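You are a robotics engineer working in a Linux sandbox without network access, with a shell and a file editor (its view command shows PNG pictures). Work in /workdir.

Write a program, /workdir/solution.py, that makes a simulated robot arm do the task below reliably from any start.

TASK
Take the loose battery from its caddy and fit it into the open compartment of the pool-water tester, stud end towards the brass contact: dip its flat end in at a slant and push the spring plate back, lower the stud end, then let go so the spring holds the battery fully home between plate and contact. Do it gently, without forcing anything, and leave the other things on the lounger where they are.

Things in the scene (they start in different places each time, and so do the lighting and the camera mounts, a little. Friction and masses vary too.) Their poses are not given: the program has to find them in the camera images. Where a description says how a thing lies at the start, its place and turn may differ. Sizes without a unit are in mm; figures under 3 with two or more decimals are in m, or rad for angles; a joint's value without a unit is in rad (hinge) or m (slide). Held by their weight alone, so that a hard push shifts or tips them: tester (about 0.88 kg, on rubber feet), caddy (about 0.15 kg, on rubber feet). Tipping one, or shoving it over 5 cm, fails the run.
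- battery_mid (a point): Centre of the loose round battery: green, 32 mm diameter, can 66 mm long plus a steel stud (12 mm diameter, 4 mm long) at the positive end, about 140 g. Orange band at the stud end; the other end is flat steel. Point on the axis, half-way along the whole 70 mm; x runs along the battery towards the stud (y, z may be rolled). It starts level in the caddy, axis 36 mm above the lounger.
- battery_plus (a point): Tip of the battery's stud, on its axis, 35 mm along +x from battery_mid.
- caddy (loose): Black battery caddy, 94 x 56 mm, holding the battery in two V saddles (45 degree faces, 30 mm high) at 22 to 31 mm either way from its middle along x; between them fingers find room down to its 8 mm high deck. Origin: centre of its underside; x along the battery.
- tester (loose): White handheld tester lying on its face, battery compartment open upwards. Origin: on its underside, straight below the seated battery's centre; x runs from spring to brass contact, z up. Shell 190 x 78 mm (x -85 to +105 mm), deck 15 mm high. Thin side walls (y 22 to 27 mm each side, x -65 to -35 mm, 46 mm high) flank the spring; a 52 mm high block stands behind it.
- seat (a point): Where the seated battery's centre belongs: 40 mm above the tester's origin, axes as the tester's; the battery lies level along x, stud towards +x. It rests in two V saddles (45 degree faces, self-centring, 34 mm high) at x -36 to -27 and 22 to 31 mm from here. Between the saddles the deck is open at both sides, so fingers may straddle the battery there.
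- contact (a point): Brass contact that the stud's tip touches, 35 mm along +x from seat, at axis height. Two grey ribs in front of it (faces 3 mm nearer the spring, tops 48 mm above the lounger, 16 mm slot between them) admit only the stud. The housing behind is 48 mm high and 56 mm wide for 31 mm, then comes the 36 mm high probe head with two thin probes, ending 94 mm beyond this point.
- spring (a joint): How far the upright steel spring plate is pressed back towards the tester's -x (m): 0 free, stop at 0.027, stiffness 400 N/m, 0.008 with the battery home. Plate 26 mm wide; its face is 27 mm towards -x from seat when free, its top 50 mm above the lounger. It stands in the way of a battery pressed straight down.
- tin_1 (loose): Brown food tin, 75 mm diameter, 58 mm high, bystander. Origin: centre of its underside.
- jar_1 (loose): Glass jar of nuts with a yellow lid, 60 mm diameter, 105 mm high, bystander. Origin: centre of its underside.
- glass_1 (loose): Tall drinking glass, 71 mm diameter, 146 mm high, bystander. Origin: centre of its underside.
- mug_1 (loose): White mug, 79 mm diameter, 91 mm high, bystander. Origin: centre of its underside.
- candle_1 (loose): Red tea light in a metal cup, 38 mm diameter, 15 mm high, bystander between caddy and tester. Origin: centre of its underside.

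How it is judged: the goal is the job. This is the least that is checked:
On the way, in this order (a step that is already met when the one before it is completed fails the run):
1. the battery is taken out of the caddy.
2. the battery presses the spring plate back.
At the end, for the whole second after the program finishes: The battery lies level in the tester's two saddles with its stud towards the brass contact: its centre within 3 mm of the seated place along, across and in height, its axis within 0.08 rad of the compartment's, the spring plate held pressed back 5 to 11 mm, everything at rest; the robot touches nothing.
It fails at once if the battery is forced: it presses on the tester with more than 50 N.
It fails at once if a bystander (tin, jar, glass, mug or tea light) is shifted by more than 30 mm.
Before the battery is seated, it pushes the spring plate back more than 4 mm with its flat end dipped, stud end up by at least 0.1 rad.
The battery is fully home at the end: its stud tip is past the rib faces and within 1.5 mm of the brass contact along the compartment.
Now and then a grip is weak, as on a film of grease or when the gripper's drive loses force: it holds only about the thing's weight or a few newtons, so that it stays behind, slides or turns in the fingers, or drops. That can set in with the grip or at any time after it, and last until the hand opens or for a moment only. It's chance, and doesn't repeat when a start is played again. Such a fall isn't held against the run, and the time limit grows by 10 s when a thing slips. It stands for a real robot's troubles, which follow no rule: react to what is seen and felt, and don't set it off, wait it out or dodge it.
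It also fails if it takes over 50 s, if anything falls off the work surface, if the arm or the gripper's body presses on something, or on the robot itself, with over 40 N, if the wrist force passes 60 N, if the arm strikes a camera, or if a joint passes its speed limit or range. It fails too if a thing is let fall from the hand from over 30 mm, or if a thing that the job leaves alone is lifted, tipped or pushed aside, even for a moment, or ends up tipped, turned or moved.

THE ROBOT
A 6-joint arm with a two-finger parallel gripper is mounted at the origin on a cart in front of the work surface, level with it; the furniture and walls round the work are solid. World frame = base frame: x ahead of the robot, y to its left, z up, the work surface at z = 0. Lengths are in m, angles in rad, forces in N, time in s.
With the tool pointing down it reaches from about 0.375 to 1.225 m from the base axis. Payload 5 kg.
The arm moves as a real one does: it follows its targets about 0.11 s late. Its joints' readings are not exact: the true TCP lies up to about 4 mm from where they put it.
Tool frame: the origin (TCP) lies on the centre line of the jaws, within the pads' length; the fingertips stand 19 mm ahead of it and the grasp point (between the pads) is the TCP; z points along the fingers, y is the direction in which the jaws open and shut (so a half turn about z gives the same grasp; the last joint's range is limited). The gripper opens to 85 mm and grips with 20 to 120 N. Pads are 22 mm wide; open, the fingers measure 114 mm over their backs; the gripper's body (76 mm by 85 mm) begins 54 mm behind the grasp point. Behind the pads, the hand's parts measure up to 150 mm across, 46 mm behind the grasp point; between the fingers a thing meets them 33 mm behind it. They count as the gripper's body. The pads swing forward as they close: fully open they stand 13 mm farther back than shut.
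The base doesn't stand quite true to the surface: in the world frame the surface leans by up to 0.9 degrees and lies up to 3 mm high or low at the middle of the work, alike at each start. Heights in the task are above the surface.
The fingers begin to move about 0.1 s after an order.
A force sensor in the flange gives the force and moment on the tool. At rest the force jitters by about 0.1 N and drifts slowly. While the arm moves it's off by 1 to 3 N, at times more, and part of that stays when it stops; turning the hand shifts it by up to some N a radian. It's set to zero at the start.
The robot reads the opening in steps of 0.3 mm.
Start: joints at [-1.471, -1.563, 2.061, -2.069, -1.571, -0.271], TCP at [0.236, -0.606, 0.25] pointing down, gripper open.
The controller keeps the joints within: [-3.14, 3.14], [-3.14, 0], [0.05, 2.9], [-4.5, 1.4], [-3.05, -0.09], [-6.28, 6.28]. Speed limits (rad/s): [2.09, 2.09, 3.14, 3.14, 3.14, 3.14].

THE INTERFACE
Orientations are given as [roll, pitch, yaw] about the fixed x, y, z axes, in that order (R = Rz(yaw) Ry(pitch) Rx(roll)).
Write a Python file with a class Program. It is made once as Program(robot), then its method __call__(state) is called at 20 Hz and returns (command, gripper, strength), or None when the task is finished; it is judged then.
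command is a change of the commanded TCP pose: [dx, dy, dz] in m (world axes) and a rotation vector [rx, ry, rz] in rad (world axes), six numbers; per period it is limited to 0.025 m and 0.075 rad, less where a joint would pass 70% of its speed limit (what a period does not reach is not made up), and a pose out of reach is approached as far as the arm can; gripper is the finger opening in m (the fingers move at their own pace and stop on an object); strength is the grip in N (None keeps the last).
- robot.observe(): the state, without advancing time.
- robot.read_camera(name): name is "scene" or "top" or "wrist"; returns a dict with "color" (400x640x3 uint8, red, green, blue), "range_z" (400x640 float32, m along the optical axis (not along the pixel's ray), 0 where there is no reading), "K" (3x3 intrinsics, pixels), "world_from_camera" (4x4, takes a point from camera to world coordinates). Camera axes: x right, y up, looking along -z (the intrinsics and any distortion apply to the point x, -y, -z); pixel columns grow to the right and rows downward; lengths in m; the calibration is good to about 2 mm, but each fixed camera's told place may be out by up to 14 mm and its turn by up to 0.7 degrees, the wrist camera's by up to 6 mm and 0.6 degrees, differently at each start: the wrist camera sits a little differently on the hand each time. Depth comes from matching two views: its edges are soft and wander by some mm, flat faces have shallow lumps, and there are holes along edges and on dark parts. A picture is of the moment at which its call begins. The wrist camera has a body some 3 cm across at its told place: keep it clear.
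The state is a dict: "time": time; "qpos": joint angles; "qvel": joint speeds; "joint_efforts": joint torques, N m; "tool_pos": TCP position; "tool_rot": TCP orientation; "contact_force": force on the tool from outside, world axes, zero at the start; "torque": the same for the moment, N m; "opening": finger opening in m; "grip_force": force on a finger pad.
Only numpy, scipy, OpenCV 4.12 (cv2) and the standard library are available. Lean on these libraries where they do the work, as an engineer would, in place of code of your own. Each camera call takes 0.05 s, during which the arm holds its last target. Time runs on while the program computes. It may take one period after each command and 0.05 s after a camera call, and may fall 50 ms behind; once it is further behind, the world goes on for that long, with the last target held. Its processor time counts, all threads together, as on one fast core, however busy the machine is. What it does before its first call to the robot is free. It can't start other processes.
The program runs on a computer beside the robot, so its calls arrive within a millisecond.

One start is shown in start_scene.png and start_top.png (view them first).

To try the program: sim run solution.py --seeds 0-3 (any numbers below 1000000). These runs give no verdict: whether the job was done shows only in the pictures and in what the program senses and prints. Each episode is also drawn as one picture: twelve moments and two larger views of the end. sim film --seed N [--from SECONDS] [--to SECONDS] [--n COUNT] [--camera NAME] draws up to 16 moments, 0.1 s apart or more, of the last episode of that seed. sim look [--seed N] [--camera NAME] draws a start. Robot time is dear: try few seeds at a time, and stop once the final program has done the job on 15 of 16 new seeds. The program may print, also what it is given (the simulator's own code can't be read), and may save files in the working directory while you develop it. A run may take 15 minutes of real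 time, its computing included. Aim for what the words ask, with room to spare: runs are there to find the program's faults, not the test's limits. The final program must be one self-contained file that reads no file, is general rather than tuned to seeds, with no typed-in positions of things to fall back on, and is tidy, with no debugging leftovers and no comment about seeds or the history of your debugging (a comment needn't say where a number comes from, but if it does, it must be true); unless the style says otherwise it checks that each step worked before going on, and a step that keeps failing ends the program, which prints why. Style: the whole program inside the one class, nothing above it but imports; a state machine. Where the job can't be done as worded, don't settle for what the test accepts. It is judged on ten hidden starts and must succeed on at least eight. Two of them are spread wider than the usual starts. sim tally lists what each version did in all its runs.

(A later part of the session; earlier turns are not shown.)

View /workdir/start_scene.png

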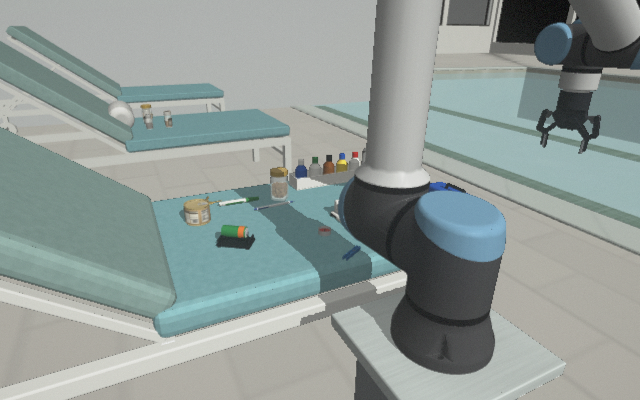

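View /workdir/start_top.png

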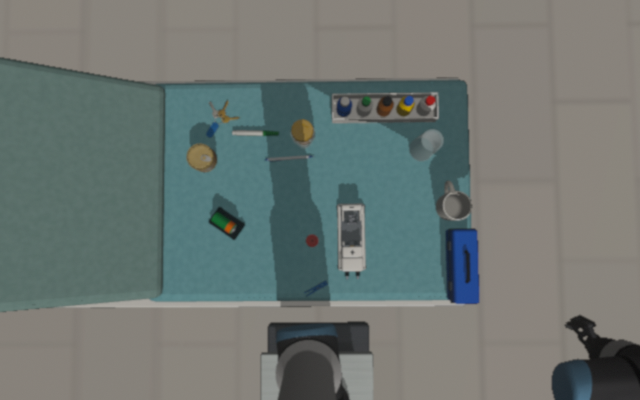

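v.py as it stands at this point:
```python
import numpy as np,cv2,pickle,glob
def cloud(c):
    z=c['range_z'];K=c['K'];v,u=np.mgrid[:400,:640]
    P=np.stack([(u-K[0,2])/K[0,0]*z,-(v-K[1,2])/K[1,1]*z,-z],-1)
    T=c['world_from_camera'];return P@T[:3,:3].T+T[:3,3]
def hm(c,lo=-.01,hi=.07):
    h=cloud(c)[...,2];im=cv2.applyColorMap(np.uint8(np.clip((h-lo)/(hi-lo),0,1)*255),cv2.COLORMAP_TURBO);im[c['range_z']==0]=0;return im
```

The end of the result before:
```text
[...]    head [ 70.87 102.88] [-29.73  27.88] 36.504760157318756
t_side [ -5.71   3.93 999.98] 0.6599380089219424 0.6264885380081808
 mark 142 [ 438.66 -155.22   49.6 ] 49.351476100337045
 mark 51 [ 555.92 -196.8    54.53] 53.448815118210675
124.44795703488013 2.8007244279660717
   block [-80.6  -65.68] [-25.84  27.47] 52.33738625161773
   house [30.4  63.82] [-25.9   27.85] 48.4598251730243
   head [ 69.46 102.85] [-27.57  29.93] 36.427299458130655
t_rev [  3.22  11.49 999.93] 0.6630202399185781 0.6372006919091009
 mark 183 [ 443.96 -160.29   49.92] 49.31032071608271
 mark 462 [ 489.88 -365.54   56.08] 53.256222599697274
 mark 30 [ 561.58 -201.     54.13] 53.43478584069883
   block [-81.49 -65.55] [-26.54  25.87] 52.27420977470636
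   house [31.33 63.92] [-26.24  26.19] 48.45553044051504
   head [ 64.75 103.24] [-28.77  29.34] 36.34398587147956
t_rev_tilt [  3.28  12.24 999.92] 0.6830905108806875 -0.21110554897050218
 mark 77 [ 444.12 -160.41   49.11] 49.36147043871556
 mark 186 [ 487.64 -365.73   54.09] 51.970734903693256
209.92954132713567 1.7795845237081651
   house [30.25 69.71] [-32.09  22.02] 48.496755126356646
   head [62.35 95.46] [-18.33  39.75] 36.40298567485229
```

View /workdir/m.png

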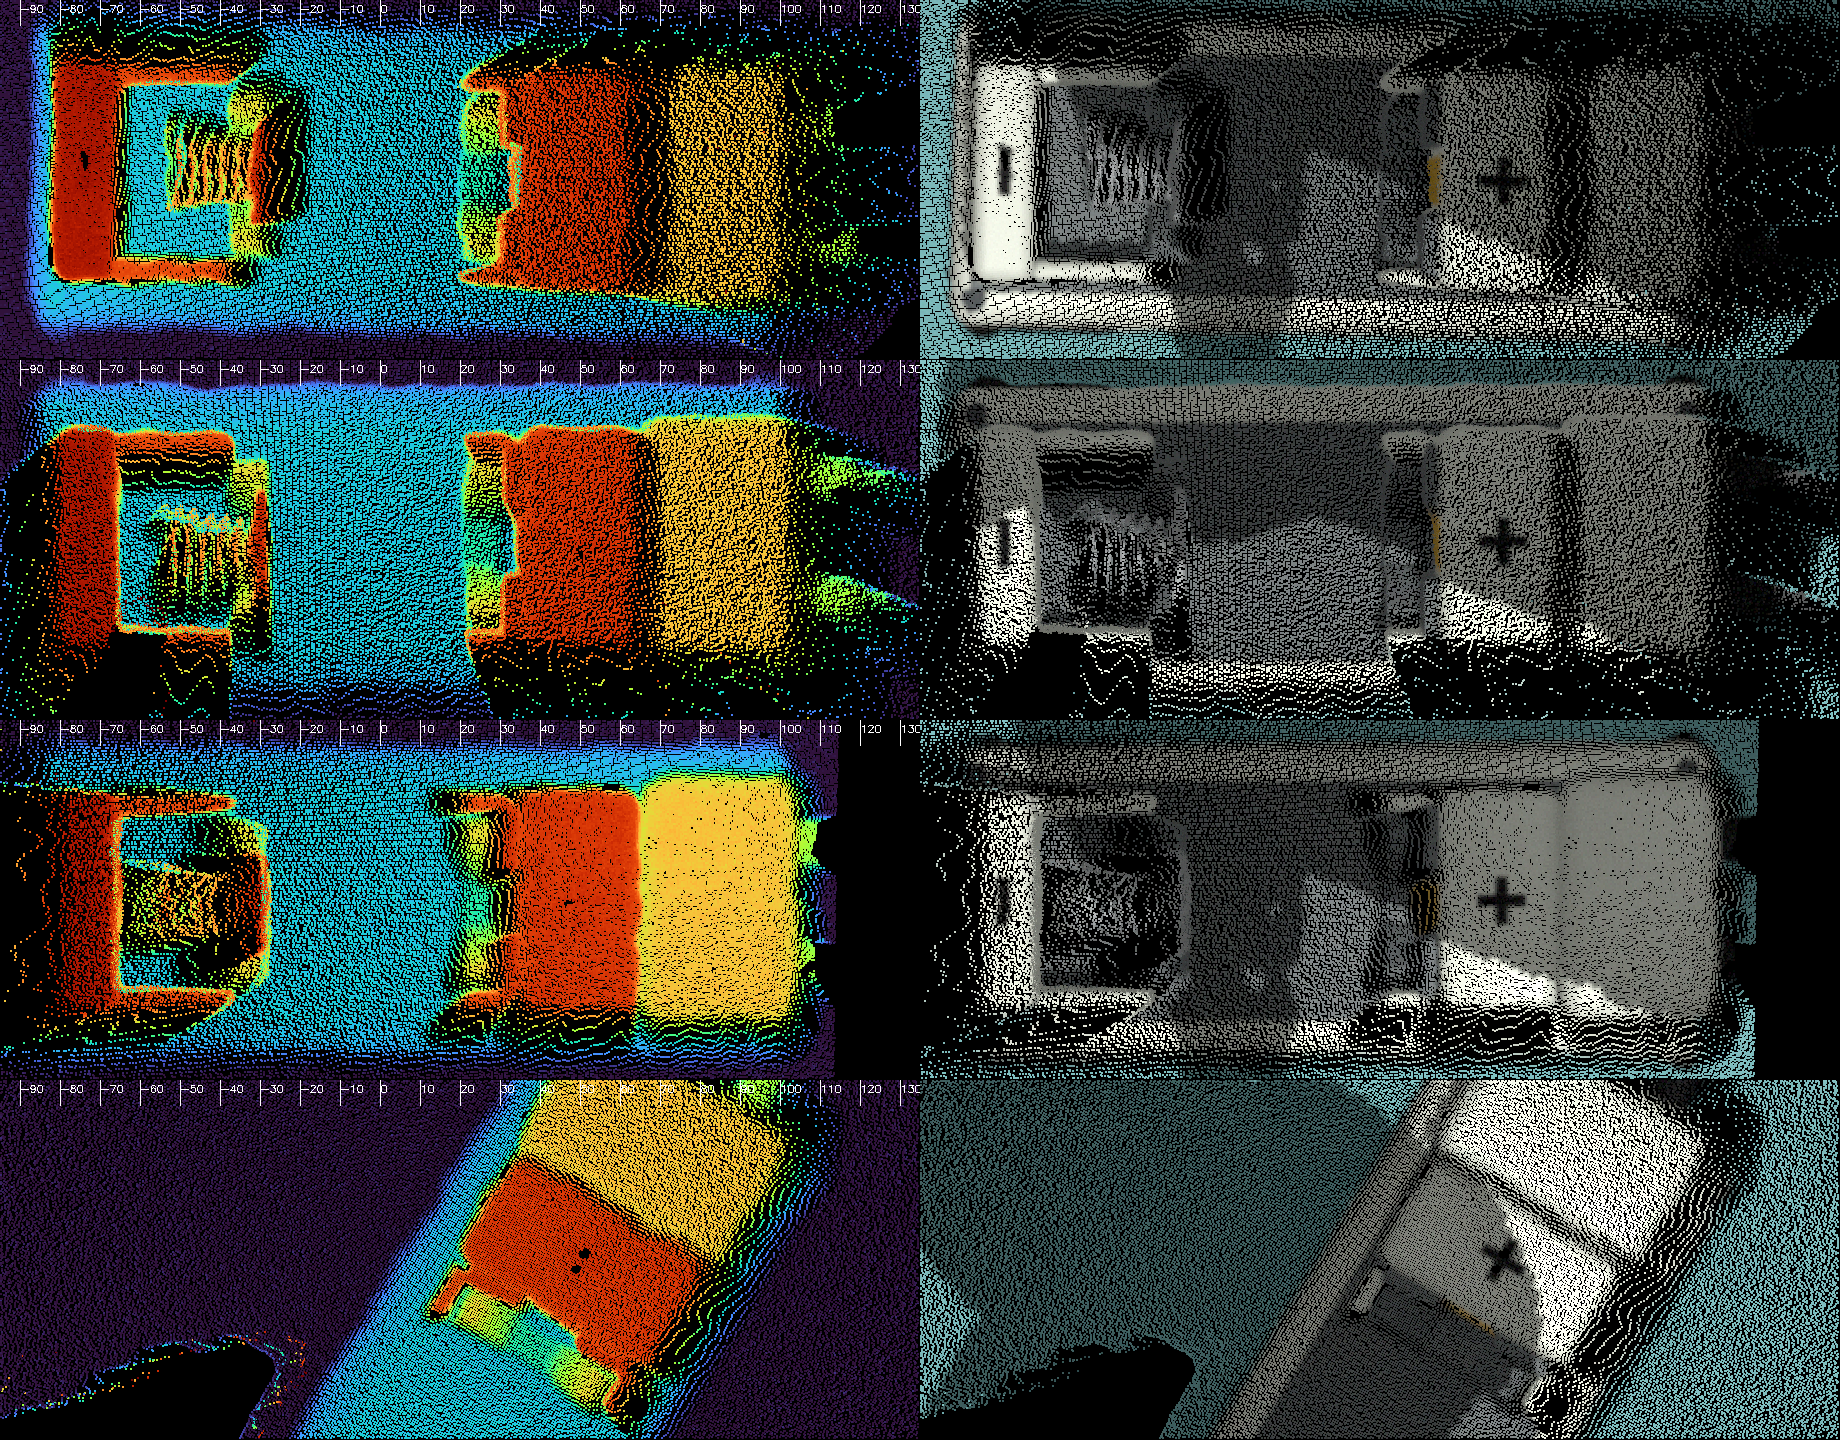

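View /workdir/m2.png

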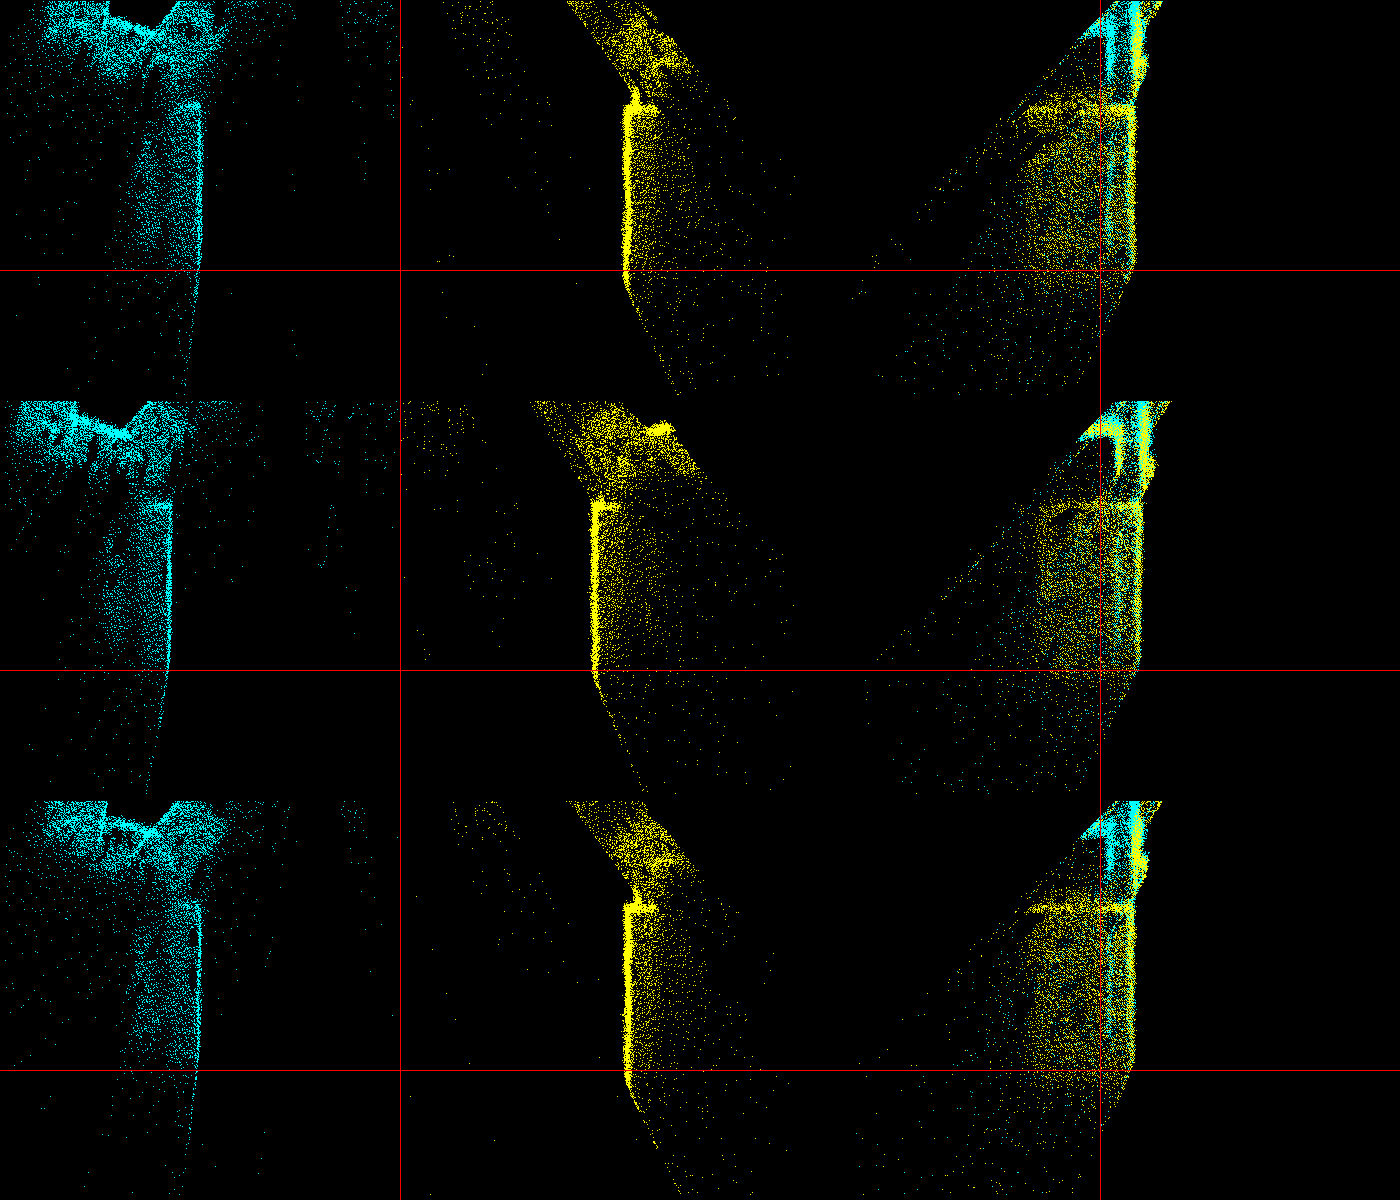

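```bash
cd /workdir; cat > a2.py <<'E'
from v import *
from scipy.optimize import least_squares
np.set_printoptions(suppress=True,precision=2,linewidth=200)
D,L=pickle.load(open(sorted(glob.glob('d/p1*'))[0],'rb'))
for i in (0,6,7,9,10):
    n,c,s=D[i];P=cloud(c);ok=c['range_z']>0;h=cv2.cvtColor(c['color'],cv2.COLOR_RGB2HSV)
    near=ok&(np.linalg.norm(P-([.59,.245,.04] if i<8 else s['tool_pos']),axis=-1)<.052)
    g=near&(h[...,0]>50)&(h[...,0]<80)&(h[...,1]>130)&(h[...,2]>25);o=near&(h[...,0]<22)&(h[...,1]>190)&(h[...,2]>40)
    pc=lambda m:np.percentile(h[m],[3,50,97],axis=0).T.tolist()
    print(n,'g',pc(g),'o',pc(o),'bg',pc(ok&(abs(P[...,2])<.005)))
    if i==0: continue
    m=cv2.erode(cv2.morphologyEx(np.uint8(g|o),cv2.MORPH_CLOSE,np.ones((3,3))),np.ones((7,7)))>0;q=P[m&ok][::5]
    a=P[o].mean(0)-P[g].mean(0);c0=q.mean(0)-[0,0,.012]
    f=lambda x:np.linalg.norm(np.cross(q-x[:3],x[3:6]/np.linalg.norm(x[3:6])),axis=1)-x[6]
    x=least_squares(f,np.r_[c0,a,.016],loss='soft_l1',f_scale=.0005).x;a=x[3:6]/np.linalg.norm(x[3:6]);print(x[6]*1e3,a,f(x).std()*1e3)
    S=(P-x[:3])@a*1e3;on=abs(np.linalg.norm(np.cross(P-x[:3],a),axis=-1)-.016)<.002
    print(np.percentile(S[g&on],[.3,99.7]),np.percentile(S[o&on],[.5,99.5]))
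t=[(s['time'],s['opening']*1e3,s['grip_force']) for s in L if 11.5<s['time']<12.6];print(np.array(t).T)
for k in range(1,7):
    im=cv2.imread(f'pics/look_{k}.png');h=cv2.cvtColor(im,cv2.COLOR_BGR2HSV)[170:270,170:400].reshape(-1,3)
    print(np.median(h,0),np.percentile(h[(h[:,0]>50)&(h[:,0]<80)&(h[:,1]>130)],[10,50,90],axis=0).T.tolist(),np.percentile(h[(h[:,0]>7)&(h[:,0]<25)&(h[:,1]>170)],[10,50,90],axis=0).T.tolist())
E
python3 a2.py
```

```text
top g [[61.92, 68.0, 69.0], [146.64, 196.0, 213.35999999999999], [43.28, 97.0, 120.0]] o [[11.16, 15.0, 19.0], [194.16, 244.0, 255.0], [59.480000000000004, 154.0, 201.84]] bg [[90.0, 91.0, 92.0], [71.0, 83.0, 86.0], [117.0, 139.0, 142.0]]
b g [[63.0, 68.0, 71.0], [165.0, 220.0, 255.0], [42.0, 64.0, 107.0]] o [[12.0, 13.0, 18.0], [224.0, 255.0, 255.0], [62.0, 87.0, 150.0]] bg [[87.0, 91.0, 93.0], [78.0, 86.0, 98.0], [58.0, 121.0, 128.0]]
15.554927058134403 [-0.67 -0.74  0.02] 0.6013748456662166
[-24.12  42.15] [22.91 39.47]
b_low g [[65.0, 68.0, 71.0], [169.0, 208.0, 244.0], [60.0, 70.0, 134.0]] o [[13.0, 14.0, 16.0], [225.0, 255.0, 255.0], [94.0, 119.0, 129.0]] bg [[88.0, 91.0, 93.0], [76.0, 84.0, 91.0], [79.0, 161.0, 172.0]]
15.666240857955763 [-0.67 -0.74  0.01] 0.5900234945776818
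[-12.9  52.3] [33.9  49.93]
b_up g [[65.0, 68.0, 71.0], [170.0, 210.0, 251.0], [57.0, 64.0, 126.0]] o [[13.0, 14.0, 16.0], [227.0, 255.0, 255.0], [90.0, 110.0, 119.0]] bg [[88.0, 91.0, 93.0], [75.0, 84.0, 94.0], [69.0, 151.0, 160.0]]
15.678955806302966 [-0.67 -0.75  0.01] 0.5748595739400386
[-12.34  52.14] [33.69 49.67]
tb g [[64.0, 68.0, 71.0], [170.0, 214.0, 255.0], [50.0, 56.0, 90.0]] o [[13.0, 14.0, 16.0], [232.0, 255.0, 255.0], [87.0, 125.0, 212.0]] bg [[89.0, 91.0, 93.0], [78.0, 85.0, 94.0], [65.0, 135.0, 142.0]]
15.599924400670934 [-0.12  0.99  0.  ] 0.5671341357355575
[11.62 76.02] [57.6  73.61]
[[11.55 11.6  11.65 11.75 11.8  11.85 11.9  11.95 12.   12.05 12.1  12.15 12.2  12.25 12.3  12.35 12.4  12.45 12.5  12.55]
 [84.86 84.86 84.86 84.86 84.86 79.42 72.9  68.27 68.   68.   68.   68.   68.   68.   68.   68.   68.   68.   68.   68.  ]
 [ 0.    0.    0.    0.    0.    0.    0.77 58.14 59.22 59.45 59.54 59.56 59.57 59.58 59.58 59.58 59.58 59.58 59.58 59.58]]
[ 87.  77. 132.] [[65.0, 67.0, 68.0], [161.0, 204.0, 217.0], [48.0, 92.0, 112.0]] [[13.0, 14.0, 20.0], [198.2, 249.0, 255.0], [73.0, 135.0, 175.8]]
[ 90.  80. 143.] [[66.0, 68.0, 68.0], [157.60000000000002, 190.0, 211.0], [52.2, 96.0, 123.6]] [[13.0, 15.0, 18.400000000000006], [198.4, 247.0, 255.0], [88.6, 149.0, 192.2]]
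[ 93.  86. 141.] [[67.0, 69.0, 69.0], [158.2, 194.0, 215.0], [66.0, 103.0, 135.0]] [[13.0, 14.0, 19.799999999999997], [186.2, 233.0, 255.0], [98.2, 148.0, 193.39999999999998]]
[ 91.  84. 153.] [[67.0, 69.0, 69.0], [156.0, 203.0, 218.0], [56.0, 104.0, 128.0]] [[13.0, 16.0, 21.400000000000006], [181.4, 235.0, 255.0], [75.8, 136.0, 160.0]]
[ 89.  76. 145.] [[66.0, 68.0, 69.0], [160.0, 197.0, 220.0], [64.0, 108.0, 138.0]] [[12.0, 16.0, 21.0], [198.6, 237.0, 255.0], [89.6, 135.0, 155.0]]
[ 94.  90. 135.] [[71.0, 71.0, 74.0], [144.6, 178.0, 184.0], [67.3, 99.0, 117.0]] [[11.6, 15.0, 18.0], [177.6, 184.0, 190.0], [124.6, 135.0, 138.0]]
```

```bash
cd /workdir; cat > solution.py <<'E'
import itertools

import cv2
import numpy as np
from scipy import ndimage
from scipy.optimize import least_squares
from scipy.spatial import cKDTree
from scipy.spatial.transform import Rotation


class Program:
    """Fits the loose battery into the tester's spring-loaded compartment.

    A state machine: each state is a generator that yields one command per period,
    checks its own result and returns the next state (None when the job is done).
    Poses are 4x4 matrices. The battery's frame has x towards the stud and, like
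    the tool's, z pointing down, so the wrist camera is always on the stud's side.
    """

    class GiveUp(Exception):
        """A step keeps failing."""

    PERIOD = 0.05
    MAX_VISITS = 6               # entries into one state before giving up
    GRIP = 50.0
    FORCE_GUARD = 15.0           # change of wrist force that stops a guarded move
    TOUCH = 3.5                  # rise of wrist force that counts as set down

    # Hand, in the tool frame.
    FULL_OPEN = 0.085
    PAD_HALF_WIDTH = 0.011
    PAD_HEEL = -0.0315           # rear edge of the open pads
    FINGERTIP = 0.018            # with the battery between the pads

    # Battery, from its middle.
    RADIUS = 0.016
    HALF_LENGTH = 0.035
    BAND_EDGE = 0.012            # where the green can meets the orange band
    BALANCE = -0.002             # centre of mass

    # Tester, in its own frame.
    SEAT_HEIGHT = 0.040
    HOUSING_TOP = 0.048
    PLUS_MARK = (0.052, 0.0, 0.0486)
    MINUS_MARK = (-0.0725, 0.0, 0.0526)
    RELIEF = (                   # x from, x to, half width, height
        (-0.085, 0.105, 0.039, 0.015),
        (-0.065, -0.030, 0.027, 0.032),
        (-0.080, -0.065, 0.027, 0.052),
        (0.022, 0.032, 0.027, 0.032),
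        (0.032, 0.066, 0.028, 0.048),
        (0.066, 0.105, 0.030, 0.036),
    )

    # The way in: x and z of the flat end's centre in the tester's frame, and the slant.
    HOVER = (-0.021, 0.080, 0.38)
    DIPPED = (-0.021, 0.048, 0.38)
    PRESSED = (-0.039, 0.044, 0.33)
    LEVEL = (-0.039, 0.042, 0.0)
    NEARLY_HOME = (-0.0363, 0.0415, 0.0)
    BELOW_SADDLES = (-0.0363, 0.037, 0.0)

    def __init__(self, robot):
        self.robot = robot
        self.state = None
        self.target = None           # commanded TCP pose
        self.opening = self.FULL_OPEN
        self.camera_shift = np.zeros(3)   # wrist camera's mounting error, tool frame
        self.clutter = None          # points of things that stand on the lounger
        self.tester = None           # pose
        self.battery = None          # pose when last seen lying
        self.grasp = None            # tool pose for the grip
        self.held = None             # battery's pose in the tool frame
        self.machine = self.run()

    def __call__(self, state):
        self.state = state
        return next(self.machine, None)

    def run(self):
        self.target = self.tool()
        visits = {}
        step = self.survey
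        try:
            while step is not None:
                name = step.__name__
                visits[name] = visits.get(name, 0) + 1
                if visits[name] > self.MAX_VISITS:
                    raise self.GiveUp(f"'{name}' was tried {self.MAX_VISITS} times")
                step = yield from step()
            self.say("done: the battery is home")
        except self.GiveUp as reason:
            self.say(f"giving up: {reason}")

    def say(self, text):
        print(f"{self.state['time']:5.1f} s  {text}")

    # ------------------------------------------------------------------ states

    def survey(self):
        """Calibrate the wrist camera on the fingers and find both things from above."""
        yield from self.pause(0.05)
        shift = self.pad_error(self.look("wrist"))
        view = self.look("top")
        lounger = self.lounger_plane(view)
        points = self.into(lounger, view["points"][view["valid"]])
        points = points[self.in_work_area(points) & (points[:, 2] > -0.02)]
        self.clutter = points[(points[:, 2] > 0.03) & (points[:, 2] < 0.17)]
        self.tester = self.match_tester(points, 0.004, np.radians(np.arange(0, 360, 6)))
        self.battery = self.spot_from_top(view)
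        if shift is None or self.tester is None or self.battery is None:
            self.say("the fingers, the tester or the battery are not to be seen")
            return self.survey
        self.camera_shift += shift
        return self.locate_tester

    def locate_tester(self):
        """Measure the tester's pose from close by."""
        yield from self.travel(self.above(self.tester @ self.shift(x=-0.015), 0.135))
        if not self.measure_tester(self.look("wrist")):
            self.say("the tester's marks were not found")
            return self.locate_tester
        return self.locate_battery

    def locate_battery(self):
        """Measure the battery's pose from close by, once it lies still, and plan the grip."""
        yield from self.travel(self.above(self.battery, 0.085))
        previous = None
        for _ in range(12):
            view = self.look("wrist")
            found = self.measure_battery(view)
            if found is None:
                self.say("the battery is not under the hand")
                return self.search
            self.battery = found
            in_tool = self.into(self.tool(), found[:3, 3])
            if np.hypot(*in_tool[:2]) > 0.045 or found[:3, 0] @ self.tool()[:3, 0] < 0.6:
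                return self.locate_battery
            if previous is not None and self.apart(previous, found)[0] < 0.001:
                break
            previous = found
            yield from self.pause(0.15)
        self.grasp, self.opening = self.plan_grasp(view)
        return self.grip

    def search(self):
        """Look for a lost battery: from higher up, then with the arm out of the way."""
        self.opening = self.FULL_OPEN
        yield from self.move(self.raised(0.22))
        for aside in (False, True):
            if aside:
                x, y = self.target[:2, 3]
                swing = -1.0 - np.arctan2(y, x)
                yield from self.travel(self.turn("z", swing) @ self.target)
            found = None if aside else self.spot_battery(self.look("wrist"))
            if found is None:
                found = self.spot_from_top(self.look("top"))
            if found is not None:
                self.battery = found
                return self.locate_battery
        self.say("the battery is nowhere to be seen")
        return self.search

    def grip(self):
        """Straddle the battery and close the fingers on it."""
        yield from self.move(self.grasp @ self.shift(z=-0.045), settle=0.1)
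        if not (yield from self.move(self.grasp, speed=0.06, guarded=True)):
            self.say("the fingers met something on the way down")
            return self.withdraw
        self.opening = 0.0
        for _ in range(25):
            yield from self.pause(self.PERIOD)
            if self.state["grip_force"] > 0.8 * self.GRIP:
                break
        yield from self.pause(0.1)
        self.held = self.measure_held(self.look("wrist")) if self.has_battery() else None
        if self.held is None:
            self.say("the fingers did not close on the battery")
            return self.withdraw
        return self.lift

    def lift(self):
        """Lift the battery a little, see that it stays put in the fingers, then lift it clear."""
        self.target = self.tool()
        start = self.target[2, 3]
        for height in (start + 0.015, max(start + 0.04, 0.088)):
            yield from self.move(self.raised(height), speed=0.1, needs_battery=True)
            if not self.grip_is_sound(self.look("wrist")):
                return self.put_back
        return self.carry

    def carry(self):
        """Bring the battery over the compartment, slanted, and measure both afresh."""
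        yield from self.travel(self.placing(self.HOVER), needs_battery=True)
        view = self.look("wrist")
        sound = self.grip_is_sound(view)
        if self.held is None:
            return self.search
        if not self.refine_tester(view):
            self.say("the tester's plus mark is hidden; keeping the earlier measurement")
        return self.press_spring if sound else self.rest_in_compartment

    def press_spring(self):
        """Dip the flat end in and push the plate back with it."""
        yield from self.move(self.placing(self.HOVER), settle=0.0)
        if not (yield from self.ease(self.DIPPED, 0.05)):
            return self.back_out
        if not self.grip_is_sound(self.look("wrist")):
            return self.let_rest
        before = self.force()
        if not (yield from self.ease(self.PRESSED, 0.02)):
            return self.back_out
        push = (self.force() - before) @ self.tester[:3, 0]
        view = self.look("wrist")
        if not self.grip_is_sound(view):
            return self.let_rest
        self.refine_tester(view)
        if push < 1.5:
            self.say(f"the spring was not felt ({push:.1f} N)")
            return self.back_out
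        return self.lower_stud

    def lower_stud(self):
        """Swing the stud end down, let the stud into its slot and land in the saddles."""
        if not (yield from self.ease(self.LEVEL, 0.025)):
            return self.back_out
        view = self.look("wrist")
        if not self.grip_is_sound(view):
            return self.let_rest
        self.refine_tester(view)
        if (yield from self.ease(self.NEARLY_HOME, 0.008)):
            if not (yield from self.touch_down(self.placing(self.BELOW_SADDLES))):
                self.say("the saddles were not felt")
        return self.release

    def release(self):
        """Let go, rise, and see whether the battery is home."""
        yield from self.open_fingers()
        yield from self.move(self.raised(self.target[2, 3] + 0.06), speed=0.1)
        self.opening = self.FULL_OPEN
        for _ in range(3):
            view = self.look("wrist")
            found = self.measure_battery(view)
            if found is not None:
                self.battery = found
                if self.refine_tester(view) and self.is_home(found):
                    return None
            yield from self.pause(0.15)
        self.say("the battery is not home")
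        return self.locate_battery

    def back_out(self):
        """Take the battery out of the compartment again after an unexpected force."""
        self.say("backing out of the compartment")
        if not self.grip_is_sound(self.look("wrist")):
            return self.let_rest
        yield from self.move(self.raised(self.placing(self.HOVER)[2, 3]), speed=0.05)
        return self.carry

    def put_back(self):
        """Lower a slipping battery to where it was taken from, for a new grip."""
        if self.held is not None:
            gap = (self.tool() @ self.held)[2, 3] - self.battery[2, 3]
            height = max(self.target[2, 3] - gap + 0.002, self.grasp[2, 3])
            yield from self.move(self.raised(height), speed=0.06, guarded=True)
        return self.withdraw

    def rest_in_compartment(self):
        """Lower a slipping battery into the open compartment, for a new grip."""
        yield from self.move(self.placing(self.HOVER), settle=0.0)
        yield from self.ease(self.DIPPED, 0.05)
        return self.let_rest

    def let_rest(self):
        """Bring a slipping battery down on what is under it before letting go."""
        if self.has_battery():
            yield from self.touch_down(self.raised(self.target[2, 3] - 0.005))
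        self.battery = self.tester @ self.frame((0, 0, self.SEAT_HEIGHT), (1, 0, 0))
        return self.release

    def withdraw(self):
        """Open the hand and back away along the fingers."""
        yield from self.open_fingers()
        yield from self.move(self.target @ self.shift(z=-0.05), speed=0.1, settle=0.0)
        self.opening = self.FULL_OPEN
        return self.locate_battery

    # ------------------------------------------------------------------ checks

    def has_battery(self):
        return abs(self.state["opening"] - 2 * self.RADIUS) < 0.005

    def grip_is_sound(self, view):
        """Measure the battery in the hand; true if it has not moved there since last time."""
        before = self.held
        self.held = self.measure_held(view) if self.has_battery() else None
        if self.held is None:
            self.say("the battery has left the hand")
            return False
        slide, turn = self.apart(before, self.held)
        if slide > 0.002 or turn > 0.07:
            self.say(f"the battery slipped {slide * 1000:.1f} mm and {turn:.2f} rad")
            return False
        if self.state["grip_force"] < 0.25 * self.GRIP:
            self.say(f"the grip has fallen to {self.state['grip_force']:.1f} N")
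            return False
        return True

    def is_home(self, battery):
        seated = self.tester @ self.frame((0, 0, self.SEAT_HEIGHT), (1, 0, 0))
        error = self.into(seated, battery[:3, 3])
        angle = self.apart(seated, battery)[1]
        self.say(f"battery off its seat by {np.round(error * 1000, 1)} mm, {angle:.3f} rad")
        return np.all(np.abs(error) < (0.0015, 0.002, 0.002)) and angle < 0.05

    # ------------------------------------------------------------------ planning

    def placing(self, waypoint):
        """Tool pose that puts the held battery at a waypoint of the way in."""
        x, z, slant = waypoint
        axis = np.array([np.cos(slant), 0.0, np.sin(slant)])
        middle = np.array([x, 0.0, z]) + self.HALF_LENGTH * axis
        return self.tester @ self.frame(middle, axis) @ np.linalg.inv(self.held)

    def plan_grasp(self, view):
        """The plainest grip, as tool pose and opening, that leaves room for the hand."""
        local = self.into(self.battery, view["points"][::2, ::2][view["solid"][::2, ::2]])
        own = (np.hypot(local[:, 1], local[:, 2]) < self.RADIUS + 0.003) & (np.abs(local[:, 0]) < 0.038)
        local = local[~own & (np.linalg.norm(local, axis=1) < 0.12)]
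        slant = np.arcsin(self.battery[2, 0])
        upright = np.clip(slant, -0.4, 0.4) - slant

        def oddness(option):
            roll, pitch, along, shallow, opening = option
            return (3 * abs(roll) + 3 * abs(pitch) + 110 * abs(along) + 90 * shallow
                    + 40 * (0.056 - opening))

        options = itertools.product(
            (0, 0.2, -0.2, 0.4, -0.4, 0.65, -0.65), (0, 0.25, -0.25),
            (0, -0.005, 0.005, -0.011, 0.011), (0, 0.004, 0.008, 0.012), (0.056, 0.046, 0.039))
        best = None
        for option in sorted(options, key=oddness):
            roll, pitch, along, shallow, opening = option
            hand = (self.shift(x=self.BALANCE + along) @ self.turn("x", roll)
                    @ self.turn("y", upright + pitch) @ self.shift(z=-shallow))
            x, y, z = self.into(hand, local).T
            x, y = np.abs(x), np.abs(y)
            fingers = (x < self.PAD_HALF_WIDTH + 0.002) & (z < self.FINGERTIP + 0.002) & (
                y < opening / 2 + np.interp(z, (-0.005, self.FINGERTIP), (0.017, 0.011)))
            knuckles = (x < 0.022) & (y < opening / 2 + 0.035) & (z < -0.022)
            body = (x < 0.045) & (y < 0.05) & (z < -0.048)
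            hits = np.count_nonzero(fingers | knuckles | body)
            if best is None or hits < best[0]:
                best = (hits, self.battery @ hand, opening)
            if hits <= 4:
                break
        return best[1:]

    def clear_height(self, path):
        """TCP height at which the hand and the battery pass over everything near a path."""
        distance, _ = cKDTree(path[:, :2]).query(self.clutter[:, :2], distance_upper_bound=0.075)
        return self.clutter[np.isfinite(distance), 2].max(initial=0.0) + 0.032

    def above(self, pose, height):
        """Tool pose pointing down, over a pose and turned along it."""
        return self.frame(pose[:3, 3] + (0, 0, height), pose[:3, 0] * (1, 1, 0))

    def raised(self, height):
        """The commanded pose at another height."""
        return self.shift(z=height - self.target[2, 3]) @ self.target

    # ------------------------------------------------------------------ motion

    def command(self, pose):
        """Command one period's step towards a pose."""
        step = pose[:3, 3] - self.target[:3, 3]
        turn = Rotation.from_matrix(pose[:3, :3] @ self.target[:3, :3].T).as_rotvec()
        self.target = pose
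        return np.r_[step, turn], self.opening, self.GRIP

    def pause(self, seconds):
        for _ in range(round(seconds / self.PERIOD)):
            yield self.command(self.target)

    def profile(self, seconds):
        """Fractions of a move, one per period, starting and ending smoothly."""
        u = np.linspace(0, 1, int(np.ceil(max(seconds, 0.25) / self.PERIOD)) + 1)[1:]
        return u * u * (3 - 2 * u)

    def follow(self, poses, settle, guarded=False, needs_battery=False):
        """Run through poses; false if stopped by the force guard or by losing the battery."""
        rest = self.force()
        for pose in list(poses) + [poses[-1]] * round(settle / self.PERIOD):
            yield self.command(pose)
            blocked = guarded and np.linalg.norm(self.force() - rest) > self.FORCE_GUARD
            if blocked:
                yield self.command(self.tool())
            if blocked or (needs_battery and not self.has_battery()):
                yield from self.pause(0.3)
                return False
        return True

    def move(self, goal, speed=0.15, settle=0.25, **watch):
        """Move in a straight line at a mean speed; a turn counts by its sweep."""
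        start = self.target
        step = goal[:3, 3] - start[:3, 3]
        turn = Rotation.from_matrix(goal[:3, :3] @ start[:3, :3].T).as_rotvec()
        angle = np.linalg.norm(turn)
        seconds = max(np.linalg.norm(step) / speed, angle * self.HALF_LENGTH * 2 / speed, angle / 0.8)
        poses = [self.pose(start[:3, 3] + u * step, Rotation.from_rotvec(u * turn).as_matrix() @ start[:3, :3])
                 for u in self.profile(seconds)]
        return (yield from self.follow(poses, settle, **watch))

    def ease(self, waypoint, speed):
        """Guarded move of the held battery to a waypoint of the way in."""
        return (yield from self.move(self.placing(waypoint), speed, guarded=True, needs_battery=True))

    def travel(self, goal, needs_battery=False):
        """Swing round the base to a goal, high enough to clear what stands in between."""
        start = self.target

        def polar(pose):
            x, y, z = pose[:3, 3]
            roll, pitch, yaw = Rotation.from_matrix(pose[:3, :3]).as_euler("xyz")
            return np.array([np.hypot(x, y), np.arctan2(y, x), z, roll, pitch, yaw])

        def position(c):
            return np.stack([c[..., 0] * np.cos(c[..., 1]), c[..., 0] * np.sin(c[..., 1]), c[..., 2]], -1)

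        first = polar(start)
        change = polar(goal) - first
        change[3:] = (change[3:] + np.pi) % (2 * np.pi) - np.pi
        last_joint = self.state["qpos"][5] + change[1] - change[5]
        if abs(last_joint) > 5.9:
            change[5] += 2 * np.pi * np.sign(last_joint)
        path = position(first + np.linspace(0, 1, 30)[:, None] * change)
        length = np.linalg.norm(np.diff(path, axis=0), axis=1).sum()
        height = self.clear_height(path) if length > 0.05 else 0.0
        seconds = max(length / 0.3, abs(change[1]) / 0.85, np.linalg.norm(change[3:]) / 0.93,
                      abs(change[1] - change[5]) / 1.3, 0.4)

        if height > first[2] + 0.005:
            yield from self.move(self.raised(height), settle=0.0)
            change[2] -= height - first[2]
            first[2] = height
        poses = []
        for u in self.profile(seconds):
            c = first + u * change
            c[2] = max(first[2] + change[2] * (u ** 2 if change[2] < 0 else u), height)
            poses.append(self.pose(position(c), Rotation.from_euler("xyz", c[3:]).as_matrix()))
        if (yield from self.follow(poses, 0.3, needs_battery=needs_battery)):
            # A step cut short by a joint's speed limit is not made up by the controller.
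            if self.apart(self.tool(), goal)[0] > 0.001 or self.apart(self.tool(), goal)[1] > 0.005:
                yield from self.pause(0.15)
                self.target = self.tool()
                yield from self.move(goal)

    def touch_down(self, goal, speed=0.004):
        """Creep towards a goal until the hand feels support; false if it felt none."""
        start, rest = self.target, self.force()
        step = goal[:3, 3] - start[:3, 3]
        count = int(np.linalg.norm(step) / (speed * self.PERIOD)) + 1
        for k in range(1, count + 4):
            yield self.command(self.shift(*step * min(k / count, 1)) @ start)
            if (self.force() - rest)[2] > self.TOUCH:
                yield self.command(self.shift(*step * max(min(k, count) - 3, 0) / count) @ start)
                return True
        return False

    def open_fingers(self):
        self.opening = max(self.state["opening"] + 0.012, 0.046)
        for _ in range(20):
            yield from self.pause(self.PERIOD)
            if self.state["opening"] > min(self.opening, self.FULL_OPEN) - 0.003:
                break
        yield from self.pause(0.1)

    def tool(self):
        rotation = Rotation.from_euler("xyz", self.state["tool_rot"])
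        return self.pose(self.state["tool_pos"], rotation.as_matrix())

    def force(self):
        return np.array(self.state["contact_force"])

    # ------------------------------------------------------------------ seeing

    def look(self, camera):
        """Take a picture and turn its depth into world points."""
        self.state = self.robot.observe()
        view = dict(self.robot.read_camera(camera), tool=self.tool())
        pose = np.array(view["world_from_camera"])
        if camera == "wrist":
            pose[:3, 3] += view["tool"][:3, :3] @ self.camera_shift
        depth, K = view["range_z"], view["K"]
        rows, columns = np.indices(depth.shape, dtype=np.float32)
        rays = np.dstack([(columns - K[0, 2]) / K[0, 0], (K[1, 2] - rows) / K[1, 1], -np.ones_like(depth)])
        view["pose"] = pose
        view["points"] = cv2.transform(np.float32(rays * depth[..., None]), pose[:3])
        view["valid"] = depth > 0
        # Solid points are neither the hand's own nor smeared across a depth edge.
        smooth = cv2.medianBlur(depth, 3)
        edge = cv2.morphologyEx(smooth, cv2.MORPH_GRADIENT, np.ones((3, 3), np.uint8)) > 0.02 * depth
        ahead = cv2.transform(view["points"], np.linalg.inv(view["tool"])[:3])[..., 2]
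        view["solid"] = view["valid"] & ~edge & (ahead > self.FINGERTIP + 0.004)
        return view

    def pad_error(self, view):
        """How far the open pads truly lie from where the wrist camera sees them."""
        def densest(values):
            counts, edges = np.histogram(values, 500, (-0.06, 0.06))
            return edges[ndimage.gaussian_filter1d(counts * 1.0, 2).argmax()] + 0.00012

        x, y, z = self.into(view["tool"], view["points"][view["valid"]]).T
        pads = (z > -0.024) & (z < -0.004) & (np.abs(y) < 0.058)
        left, right = densest(y[pads & (y < 0)]), densest(y[pads & (y > 0)])
        if abs(right - left - self.state["opening"]) > 0.004:
            return None
        behind = np.maximum(y - right, left - y)
        side = densest(x[pads & (behind > 0.001) & (behind < 0.005)])
        heel = densest(z[(behind > 0.001) & (behind < 0.005) & (x < side - 0.002) & (z > -0.04) & (z < -0.023)])
        error = np.array([self.PAD_HALF_WIDTH - side, -(left + right) / 2, self.PAD_HEEL - heel])
        return error if np.abs(error).max() < 0.009 else None

    @staticmethod
    def in_work_area(points):
        x, y, z = np.moveaxis(points, -1, 0)
        return (x > 0.22) & (x < 0.95) & (np.abs(y) < 0.5) & (z > -0.04) & (z < 0.2)

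    def lounger_plane(self, view):
        """A frame near the world's whose xy plane is the lounger as this view sees it."""
        points = np.float64(view["points"][::4, ::4][view["valid"][::4, ::4]])
        points = points[self.in_work_area(points) & (points[:, 2] < 0.04)]
        design = np.c_[points[:, :2], np.ones(len(points))]
        plane = np.array([0.0, 0.0, np.median(points[:, 2])])
        for tolerance in (0.012, 0.008, 0.005, 0.003, 0.002):
            near = np.abs(design @ plane - points[:, 2]) < tolerance
            plane = np.linalg.lstsq(design[near], points[near, 2], rcond=None)[0]
        return self.frame((0, 0, plane[2]), (1, 0, plane[0]), (-plane[0], -plane[1], 1))

    def match_tester(self, points, cell, yaws):
        """Rough pose of the tester: where its relief best fits the heights of the points."""
        half = int(0.125 / cell)
        corner = points[:, :2].min(0) - half * cell
        index = np.rint((points[:, :2] - corner) / cell).astype(int)
        heights = np.zeros(index.max(0) + half + 1, np.float32)
        seen = np.zeros_like(heights)
        np.maximum.at(heights, tuple(index.T), np.float32(np.clip(points[:, 2], 0, 0.08)))
        seen[tuple(index.T)] = 1

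        def correlate(image, template):
            return cv2.matchTemplate(image, np.float32(template), cv2.TM_CCORR)

        across, along = np.meshgrid(*[np.arange(-half, half + 1) * cell] * 2)
        best = (0.0, None)
        for yaw in yaws:
            x = along * np.cos(yaw) + across * np.sin(yaw)
            y = across * np.cos(yaw) - along * np.sin(yaw)
            relief = np.zeros_like(x)
            for low, high, half_width, height in self.RELIEF:
                relief[(x >= low) & (x < high) & (np.abs(y) < half_width)] = height
            outline = (np.abs(x - 0.01) < 0.11) & (np.abs(y) < 0.05)
            expected = correlate(seen, relief ** 2)
            misfit = correlate(heights ** 2, outline) - 2 * correlate(heights, relief) + expected
            score = (expected - 2 * misfit) / np.sum(relief ** 2)
            place = np.unravel_index(score.argmax(), score.shape)
            if score[place] > best[0]:
                origin = corner + (np.array(place) + half) * cell
                best = (score[place], self.shift(*origin) @ self.turn("z", yaw))
        return best[1]

    def measure_tester(self, view):
        """Set the tester's pose from its relief, then exactly from its printed marks."""
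        lounger = self.lounger_plane(view)
        points = self.into(lounger, view["points"][::2, ::2][view["solid"][::2, ::2]])
        points = points[np.linalg.norm(points[:, :2] - self.tester[:2, 3], axis=1) < 0.16]
        yaw = np.arctan2(self.tester[1, 0], self.tester[0, 0])
        rough = self.match_tester(points, 0.002, yaw + np.radians(np.arange(-9, 10, 3)))
        if rough is None:
            return False
        self.tester = lounger @ rough
        plus, minus = (self.find_mark(view, mark) for mark in (self.PLUS_MARK, self.MINUS_MARK))
        if plus is None or minus is None:
            return False
        span = plus - minus
        if abs(np.hypot(*span[:2]) - (self.PLUS_MARK[0] - self.MINUS_MARK[0])) > 0.003:
            return False
        self.tester = (self.tester @ self.shift(*plus) @ self.turn("z", np.arctan2(span[1], span[0]))
                       @ self.shift(*-np.array(self.PLUS_MARK)))
        return self.refine_tester(view)

    def refine_tester(self, view):
        """Correct the tester's place by the housing's top and the plus mark on it."""
        x, y, z = self.into(self.tester, view["points"][::2, ::2][view["valid"][::2, ::2]]).T
        top = (np.abs(x - self.PLUS_MARK[0]) < 0.01) & (np.abs(y) < 0.02) & (np.abs(z - self.HOUSING_TOP) < 0.005)
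        if top.sum() < 100:
            return False
        self.tester = self.tester @ self.shift(z=np.median(z[top]) - self.HOUSING_TOP)
        plus = self.find_mark(view, self.PLUS_MARK)
        if plus is None:
            return False
        self.tester = self.tester @ self.shift(*(plus - self.PLUS_MARK))
        return True

    def find_mark(self, view, mark, cell=0.00025, half=72):
        """Centre, in the tester's frame, of the black mark printed near the given place."""
        across, along = np.meshgrid(*[np.arange(-half, half + 1) * cell] * 2)
        patch = np.dstack([along, across, np.zeros_like(along)]) + mark
        x, y, z = np.moveaxis(self.into(np.linalg.inv(self.tester) @ view["pose"], patch), -1, 0)
        K = view["K"]
        columns, rows = np.float32(K[0, 2] - K[0, 0] * x / z), np.float32(K[1, 2] + K[1, 1] * y / z)
        grey = cv2.remap(np.float32(view["color"].max(2)), columns, rows, cv2.INTER_LINEAR) + 1
        # Dividing by the closed image keeps thin dark strokes and removes shadows.
        surround = cv2.morphologyEx(grey, cv2.MORPH_CLOSE, cv2.getStructuringElement(cv2.MORPH_ELLIPSE, (27, 27)))
        labels, count, stats, centres = self.blobs(grey < 0.5 * surround)
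        fits = [k for k in range(1, count)
                if 0.008 < stats[k, cv2.CC_STAT_WIDTH] * cell < 0.016
                and stats[k, cv2.CC_STAT_HEIGHT] * cell < 0.016
                and stats[k, cv2.CC_STAT_AREA] * cell ** 2 > 12e-6
                and np.hypot(*(centres[k] - half)) * cell < 0.011]
        if not fits:
            return None
        k = min(fits, key=lambda k: np.hypot(*(centres[k] - half)))
        return patch[labels == k].mean(0)

    @staticmethod
    def blobs(mask):
        count, labels, stats, centres = cv2.connectedComponentsWithStats(np.uint8(mask))
        return labels, count, stats, centres

    def battery_masks(self, view):
        """Pixels of the can and of its band: the largest green patch with orange next to it."""
        hue, saturation, value = cv2.split(cv2.cvtColor(view["color"], cv2.COLOR_RGB2HSV))
        usable = (self.in_work_area(view["points"]) | ~view["valid"]) & (value > 18)
        green, count, stats, _ = self.blobs(usable & (hue > 50) & (hue < 79) & (saturation > 125))
        orange = self.blobs(usable & (hue > 6) & (hue < 23) & (saturation > 150))[0]
        for k in 1 + np.argsort(-stats[1:, cv2.CC_STAT_AREA])[:8]:
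            can = green == k
            touching = orange[(cv2.dilate(np.uint8(can), np.ones((7, 7), np.uint8)) > 0) & (orange > 0)]
            if len(touching) < 4:
                continue
            can, band = can & view["valid"], (orange == np.bincount(touching).argmax()) & view["valid"]
            if can.sum() < 15 or band.sum() < 6:
                continue
            span = np.median(view["points"][band], 0) - np.median(view["points"][can], 0)
            if 0.01 < np.linalg.norm(span) < 0.05:
                return can, band
        return None

    def rough_battery(self, view, can, band):
        can, band = (np.median(view["points"][mask], 0) for mask in (can, band))
        surface = 0.65 * can + 0.35 * band
        ray = surface - view["pose"][:3, 3]
        return self.frame(surface + 0.8 * self.RADIUS * ray / np.linalg.norm(ray), band - can)

    def spot_battery(self, view):
        """Rough pose of the battery from its colours."""
        masks = self.battery_masks(view)
        return None if masks is None else self.rough_battery(view, *masks)

    def spot_from_top(self, view):
        """As spot_battery, with the fixed camera's height error taken out."""
        found = self.spot_battery(view)
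        if found is not None:
            found[2, 3] = max(self.into(self.lounger_plane(view), found[:3, 3])[2], 0.03)
        return found

    def measure_battery(self, view):
        """Exact pose of the battery: a cylinder fitted to its depth, placed along by the band."""
        masks = self.battery_masks(view)
        if masks is None:
            return None
        can, band = masks
        rough = self.rough_battery(view, can, band)
        kernel = np.ones((7, 7), np.uint8)
        inner = cv2.erode(cv2.morphologyEx(np.uint8(can | band), cv2.MORPH_CLOSE, kernel), kernel) > 0
        points = np.float64(view["points"][inner & view["valid"]])
        if len(points) < 200:
            return None
        points = self.into(rough, points[::max(1, len(points) // 1200)])

        def cylinder(p):
            return self.frame((0, p[0], p[1]), (1, p[2], p[3]), (0, 0, 1))

        def misfit(p):
            return np.linalg.norm(self.into(cylinder(p), points)[:, 1:], axis=1) - self.RADIUS

        fit = least_squares(misfit, np.zeros(4), loss="soft_l1", f_scale=0.0006,
                            x_scale=(0.001, 0.001, 0.03, 0.03), max_nfev=25)
        if np.median(np.abs(fit.fun)) > 0.0012:
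            return None
        pose = rough @ cylinder(fit.x)
        near_can, near_band = (cv2.dilate(np.uint8(mask), kernel) > 0 for mask in masks)
        seam = view["points"][inner & view["valid"] & near_can & near_band]
        if len(seam) < 20:
            return None
        along = np.median(self.into(pose, seam)[:, 0]) - self.BAND_EDGE
        return self.frame(pose[:3, 3] + along * pose[:3, 0], pose[:3, 0])

    def measure_held(self, view):
        """The battery's pose in the tool frame, if it is between the fingers."""
        found = self.measure_battery(view)
        if found is None:
            return None
        found = np.linalg.inv(view["tool"]) @ found
        if np.linalg.norm(found[:3, 3]) > 0.04 or abs(found[1, 3]) > 0.006:
            return None
        return self.frame(found[:3, 3], found[:3, 0], (0, 0, 1))

    # ------------------------------------------------------------------ geometry

    @staticmethod
    def pose(position, rotation):
        pose = np.eye(4)
        pose[:3, :3], pose[:3, 3] = rotation, position
        return pose

    def shift(self, x=0.0, y=0.0, z=0.0):
        return self.pose((x, y, z), np.eye(3))

    def turn(self, axis, angle):
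        return self.pose((0, 0, 0), Rotation.from_euler(axis, angle).as_matrix())

    def frame(self, origin, x, z=(0, 0, -1)):
        """Pose with the given origin and x axis, its z axis as near the given one as can be."""
        x = np.asarray(x, float) / np.linalg.norm(x)
        y = np.cross(z, x)
        y /= np.linalg.norm(y)
        return self.pose(origin, np.c_[x, y, np.cross(x, y)])

    @staticmethod
    def into(pose, points):
        """Points expressed in the frame of a pose."""
        return (points - pose[:3, 3]) @ pose[:3, :3]

    @staticmethod
    def apart(a, b):
        """Distance between two poses' origins, and the angle between their x axes."""
        return np.linalg.norm(a[:3, 3] - b[:3, 3]), np.arccos(np.clip(a[:3, 0] @ b[:3, 0], -1, 1))
E
cat > dbg_tail.py <<'E'

import pickle, time, os, traceback
np.set_printoptions(suppress=True,precision=2,linewidth=200)
_P=Program
class Program(_P):
    def __init__(s,r):
        s.L=[];s.V=[];s.cur='';s.id=int(time.time()*1000)
        for n in 'survey locate_tester locate_battery search grip lift carry press_spring lower_stud release back_out put_back rest_in_compartment let_rest withdraw'.split():
            def mk(n,f):
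                def g():
                    s.cur=n;s.T.append('%s@%.1f'%(n,s.state['time']));return (yield from f())
                g.__name__=n;return g
            setattr(s,n,mk(n,getattr(s,n)))
        s.T=[];s.N=[]
        super().__init__(r)
    def __call__(s,st):
        try: r=super().__call__(st)
        except Exception: traceback.print_exc();print(traceback.format_exc());r=None
        s.L.append((s.cur,st,s.target))
        if r is None or st['time']>58:
            print(' '.join(s.T));print('cam',s.camera_shift*1e3,'id',s.id)
            if os.path.exists('verbose'): print('\n'.join(s.N))
            pickle.dump((s.L,s.V,s.N,s.camera_shift),open('d/r_%d.pkl'%s.id,'wb'))
        return r
    def look(s,c):
        v=super().look(c);s.V.append((s.cur,c,s.state,{k:v[k] for k in('color','range_z','K','world_from_camera')},s.tester));return v
    def measure_held(s,v):
        h=super().measure_held(v)
        if h is not None: s.N.append('%s held %s %s open %.1f F %s'%(s.cur,h[:3,3]*1e3,h[1:3,0]*100,s.state['opening']*1e3,s.force()@s.tester[:3,:3]))
        return h
    def refine_tester(s,v):
        a=s.tester;r=super().refine_tester(v);s.N.append('%s refine %s %s'%(s.cur,r,s.into(a,s.tester[:3,3])*1e3));return r
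    def plan_grasp(s,v):
        g,o=super().plan_grasp(v);h=np.linalg.inv(s.battery)@g
        s.N.append('grasp bat %s ax %s | %s %s %s'%(s.battery[:3,3]*1e3,s.battery[:3,0],h[:3,3]*1e3,Rotation.from_matrix(h[:3,:3]).as_euler('xyz'),o));return g,o
E
cat solution.py dbg_tail.py > dbg.py
cat > off.py <<'E'
from v import *
import time
from solution import Program
np.set_printoptions(suppress=True,precision=2,linewidth=200)
class R:
    def observe(s): return s.s
    def read_camera(s,n): return s.c
r=R();p=Program(r)
def look(c,s,n='wrist'):
    r.s=s;r.c=c;return p.look(n)
if __name__=='__main__':
  for f in sorted(glob.glob('d/p0*')):
    d=pickle.load(open(f,'rb'));t=time.process_time()
    e=p.pad_error(look(d['wrist'],d['s']));print(e*1e3,time.process_time()-t)
    v=look(d['top'],d['s'],'top');l=p.lounger_plane(v);q=p.into(l,v['points'][v['valid']]);q=q[p.in_work_area(q)&(q[:,2]>-.02)]
    p.tester=p.match_tester(q,.004,np.radians(np.arange(0,360,6)));print(p.tester[:3,3]*1e3,p.tester[:3,0],time.process_time()-t);b=p.spot_from_top(v);print(b[:3,3]*1e3,b[:3,0])
  p.camera_shift=e
  D,L=pickle.load(open(sorted(glob.glob('d/p1*'))[0],'rb'));T=p.tester
  for n,c,s in D[1:12]:
    t=time.process_time();v=look(c,s)
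    if n[:2]=='t_':
        p.tester=T;print(n,p.pad_error(v)*1e3,p.measure_tester(v),p.tester[:3,3]*1e3,p.tester[:3,0]*100,time.process_time()-t)
    else:
        b=p.measure_battery(v)
        if n!='b' and n!='b_low': b=np.linalg.inv(v['tool'])@b
        print(n,b[:3,3]*1e3,b[:3,0]*100,time.process_time()-t)
E
python3 off.py
```

```text
[3.44 3.6  1.26] 0.06664611499999995
[520.3  238.85   0.  ] [-0.95 -0.31  0.  ] 0.5852335280000001
[ 523.56 -163.49   30.04] [-0.73  0.67  0.12]
[ 4.64 -2.64  1.02] 0.05336632799999985
[ 494.27 -179.48    0.  ] [-0.91  0.41  0.  ] 0.5576093820000001
[600.25 242.47  31.77] [-0.66 -0.74 -0.13]
t_far [ 0.08 -0.   -0.18] True [ 486.96 -175.45   -0.07] [-94.39  33.01   0.29] 0.3121001539999999
t_near [ 0.08 -0.   -0.18] True [ 487.47 -176.73    0.26] [-94.29  33.31   0.33] 0.382013304
t_side [ 0.08 -0.   -0.18] True [ 488.82 -177.79    0.33] [-94.31  33.26  -0.68] 0.36828260499999965
t_rev [ 0.08 -0.   -0.42] True [ 487.72 -179.07    0.38] [-94.28  33.34  -0.09] 0.3668859489999998
t_rev_tilt [ 0.08 -0.    0.06] False [ 484.5  -176.69    0.14] [-95.11  30.9   -0.09] 0.3361159410000001
b [585.44 241.71  31.98] [-66.96 -74.25   1.8 ] 0.12518796200000049
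b_low [585.17 241.67  32.34] [-67.17 -74.07   1.13] 0.03712081400000056
b_grip [2.42 1.68 8.09] [45.96 88.8  -1.37] 0.026088128000000488
b_up [2.53 1.49 8.65] [45.87 88.86 -0.48] 0.02651132200000017
tb [2.5  1.46 8.6 ] [45.63 88.98 -0.72] 0.02609635099999963
tb_tilt [2.52 1.41 8.63] [46.22 88.68 -0.41] 0.025969431000000043
```

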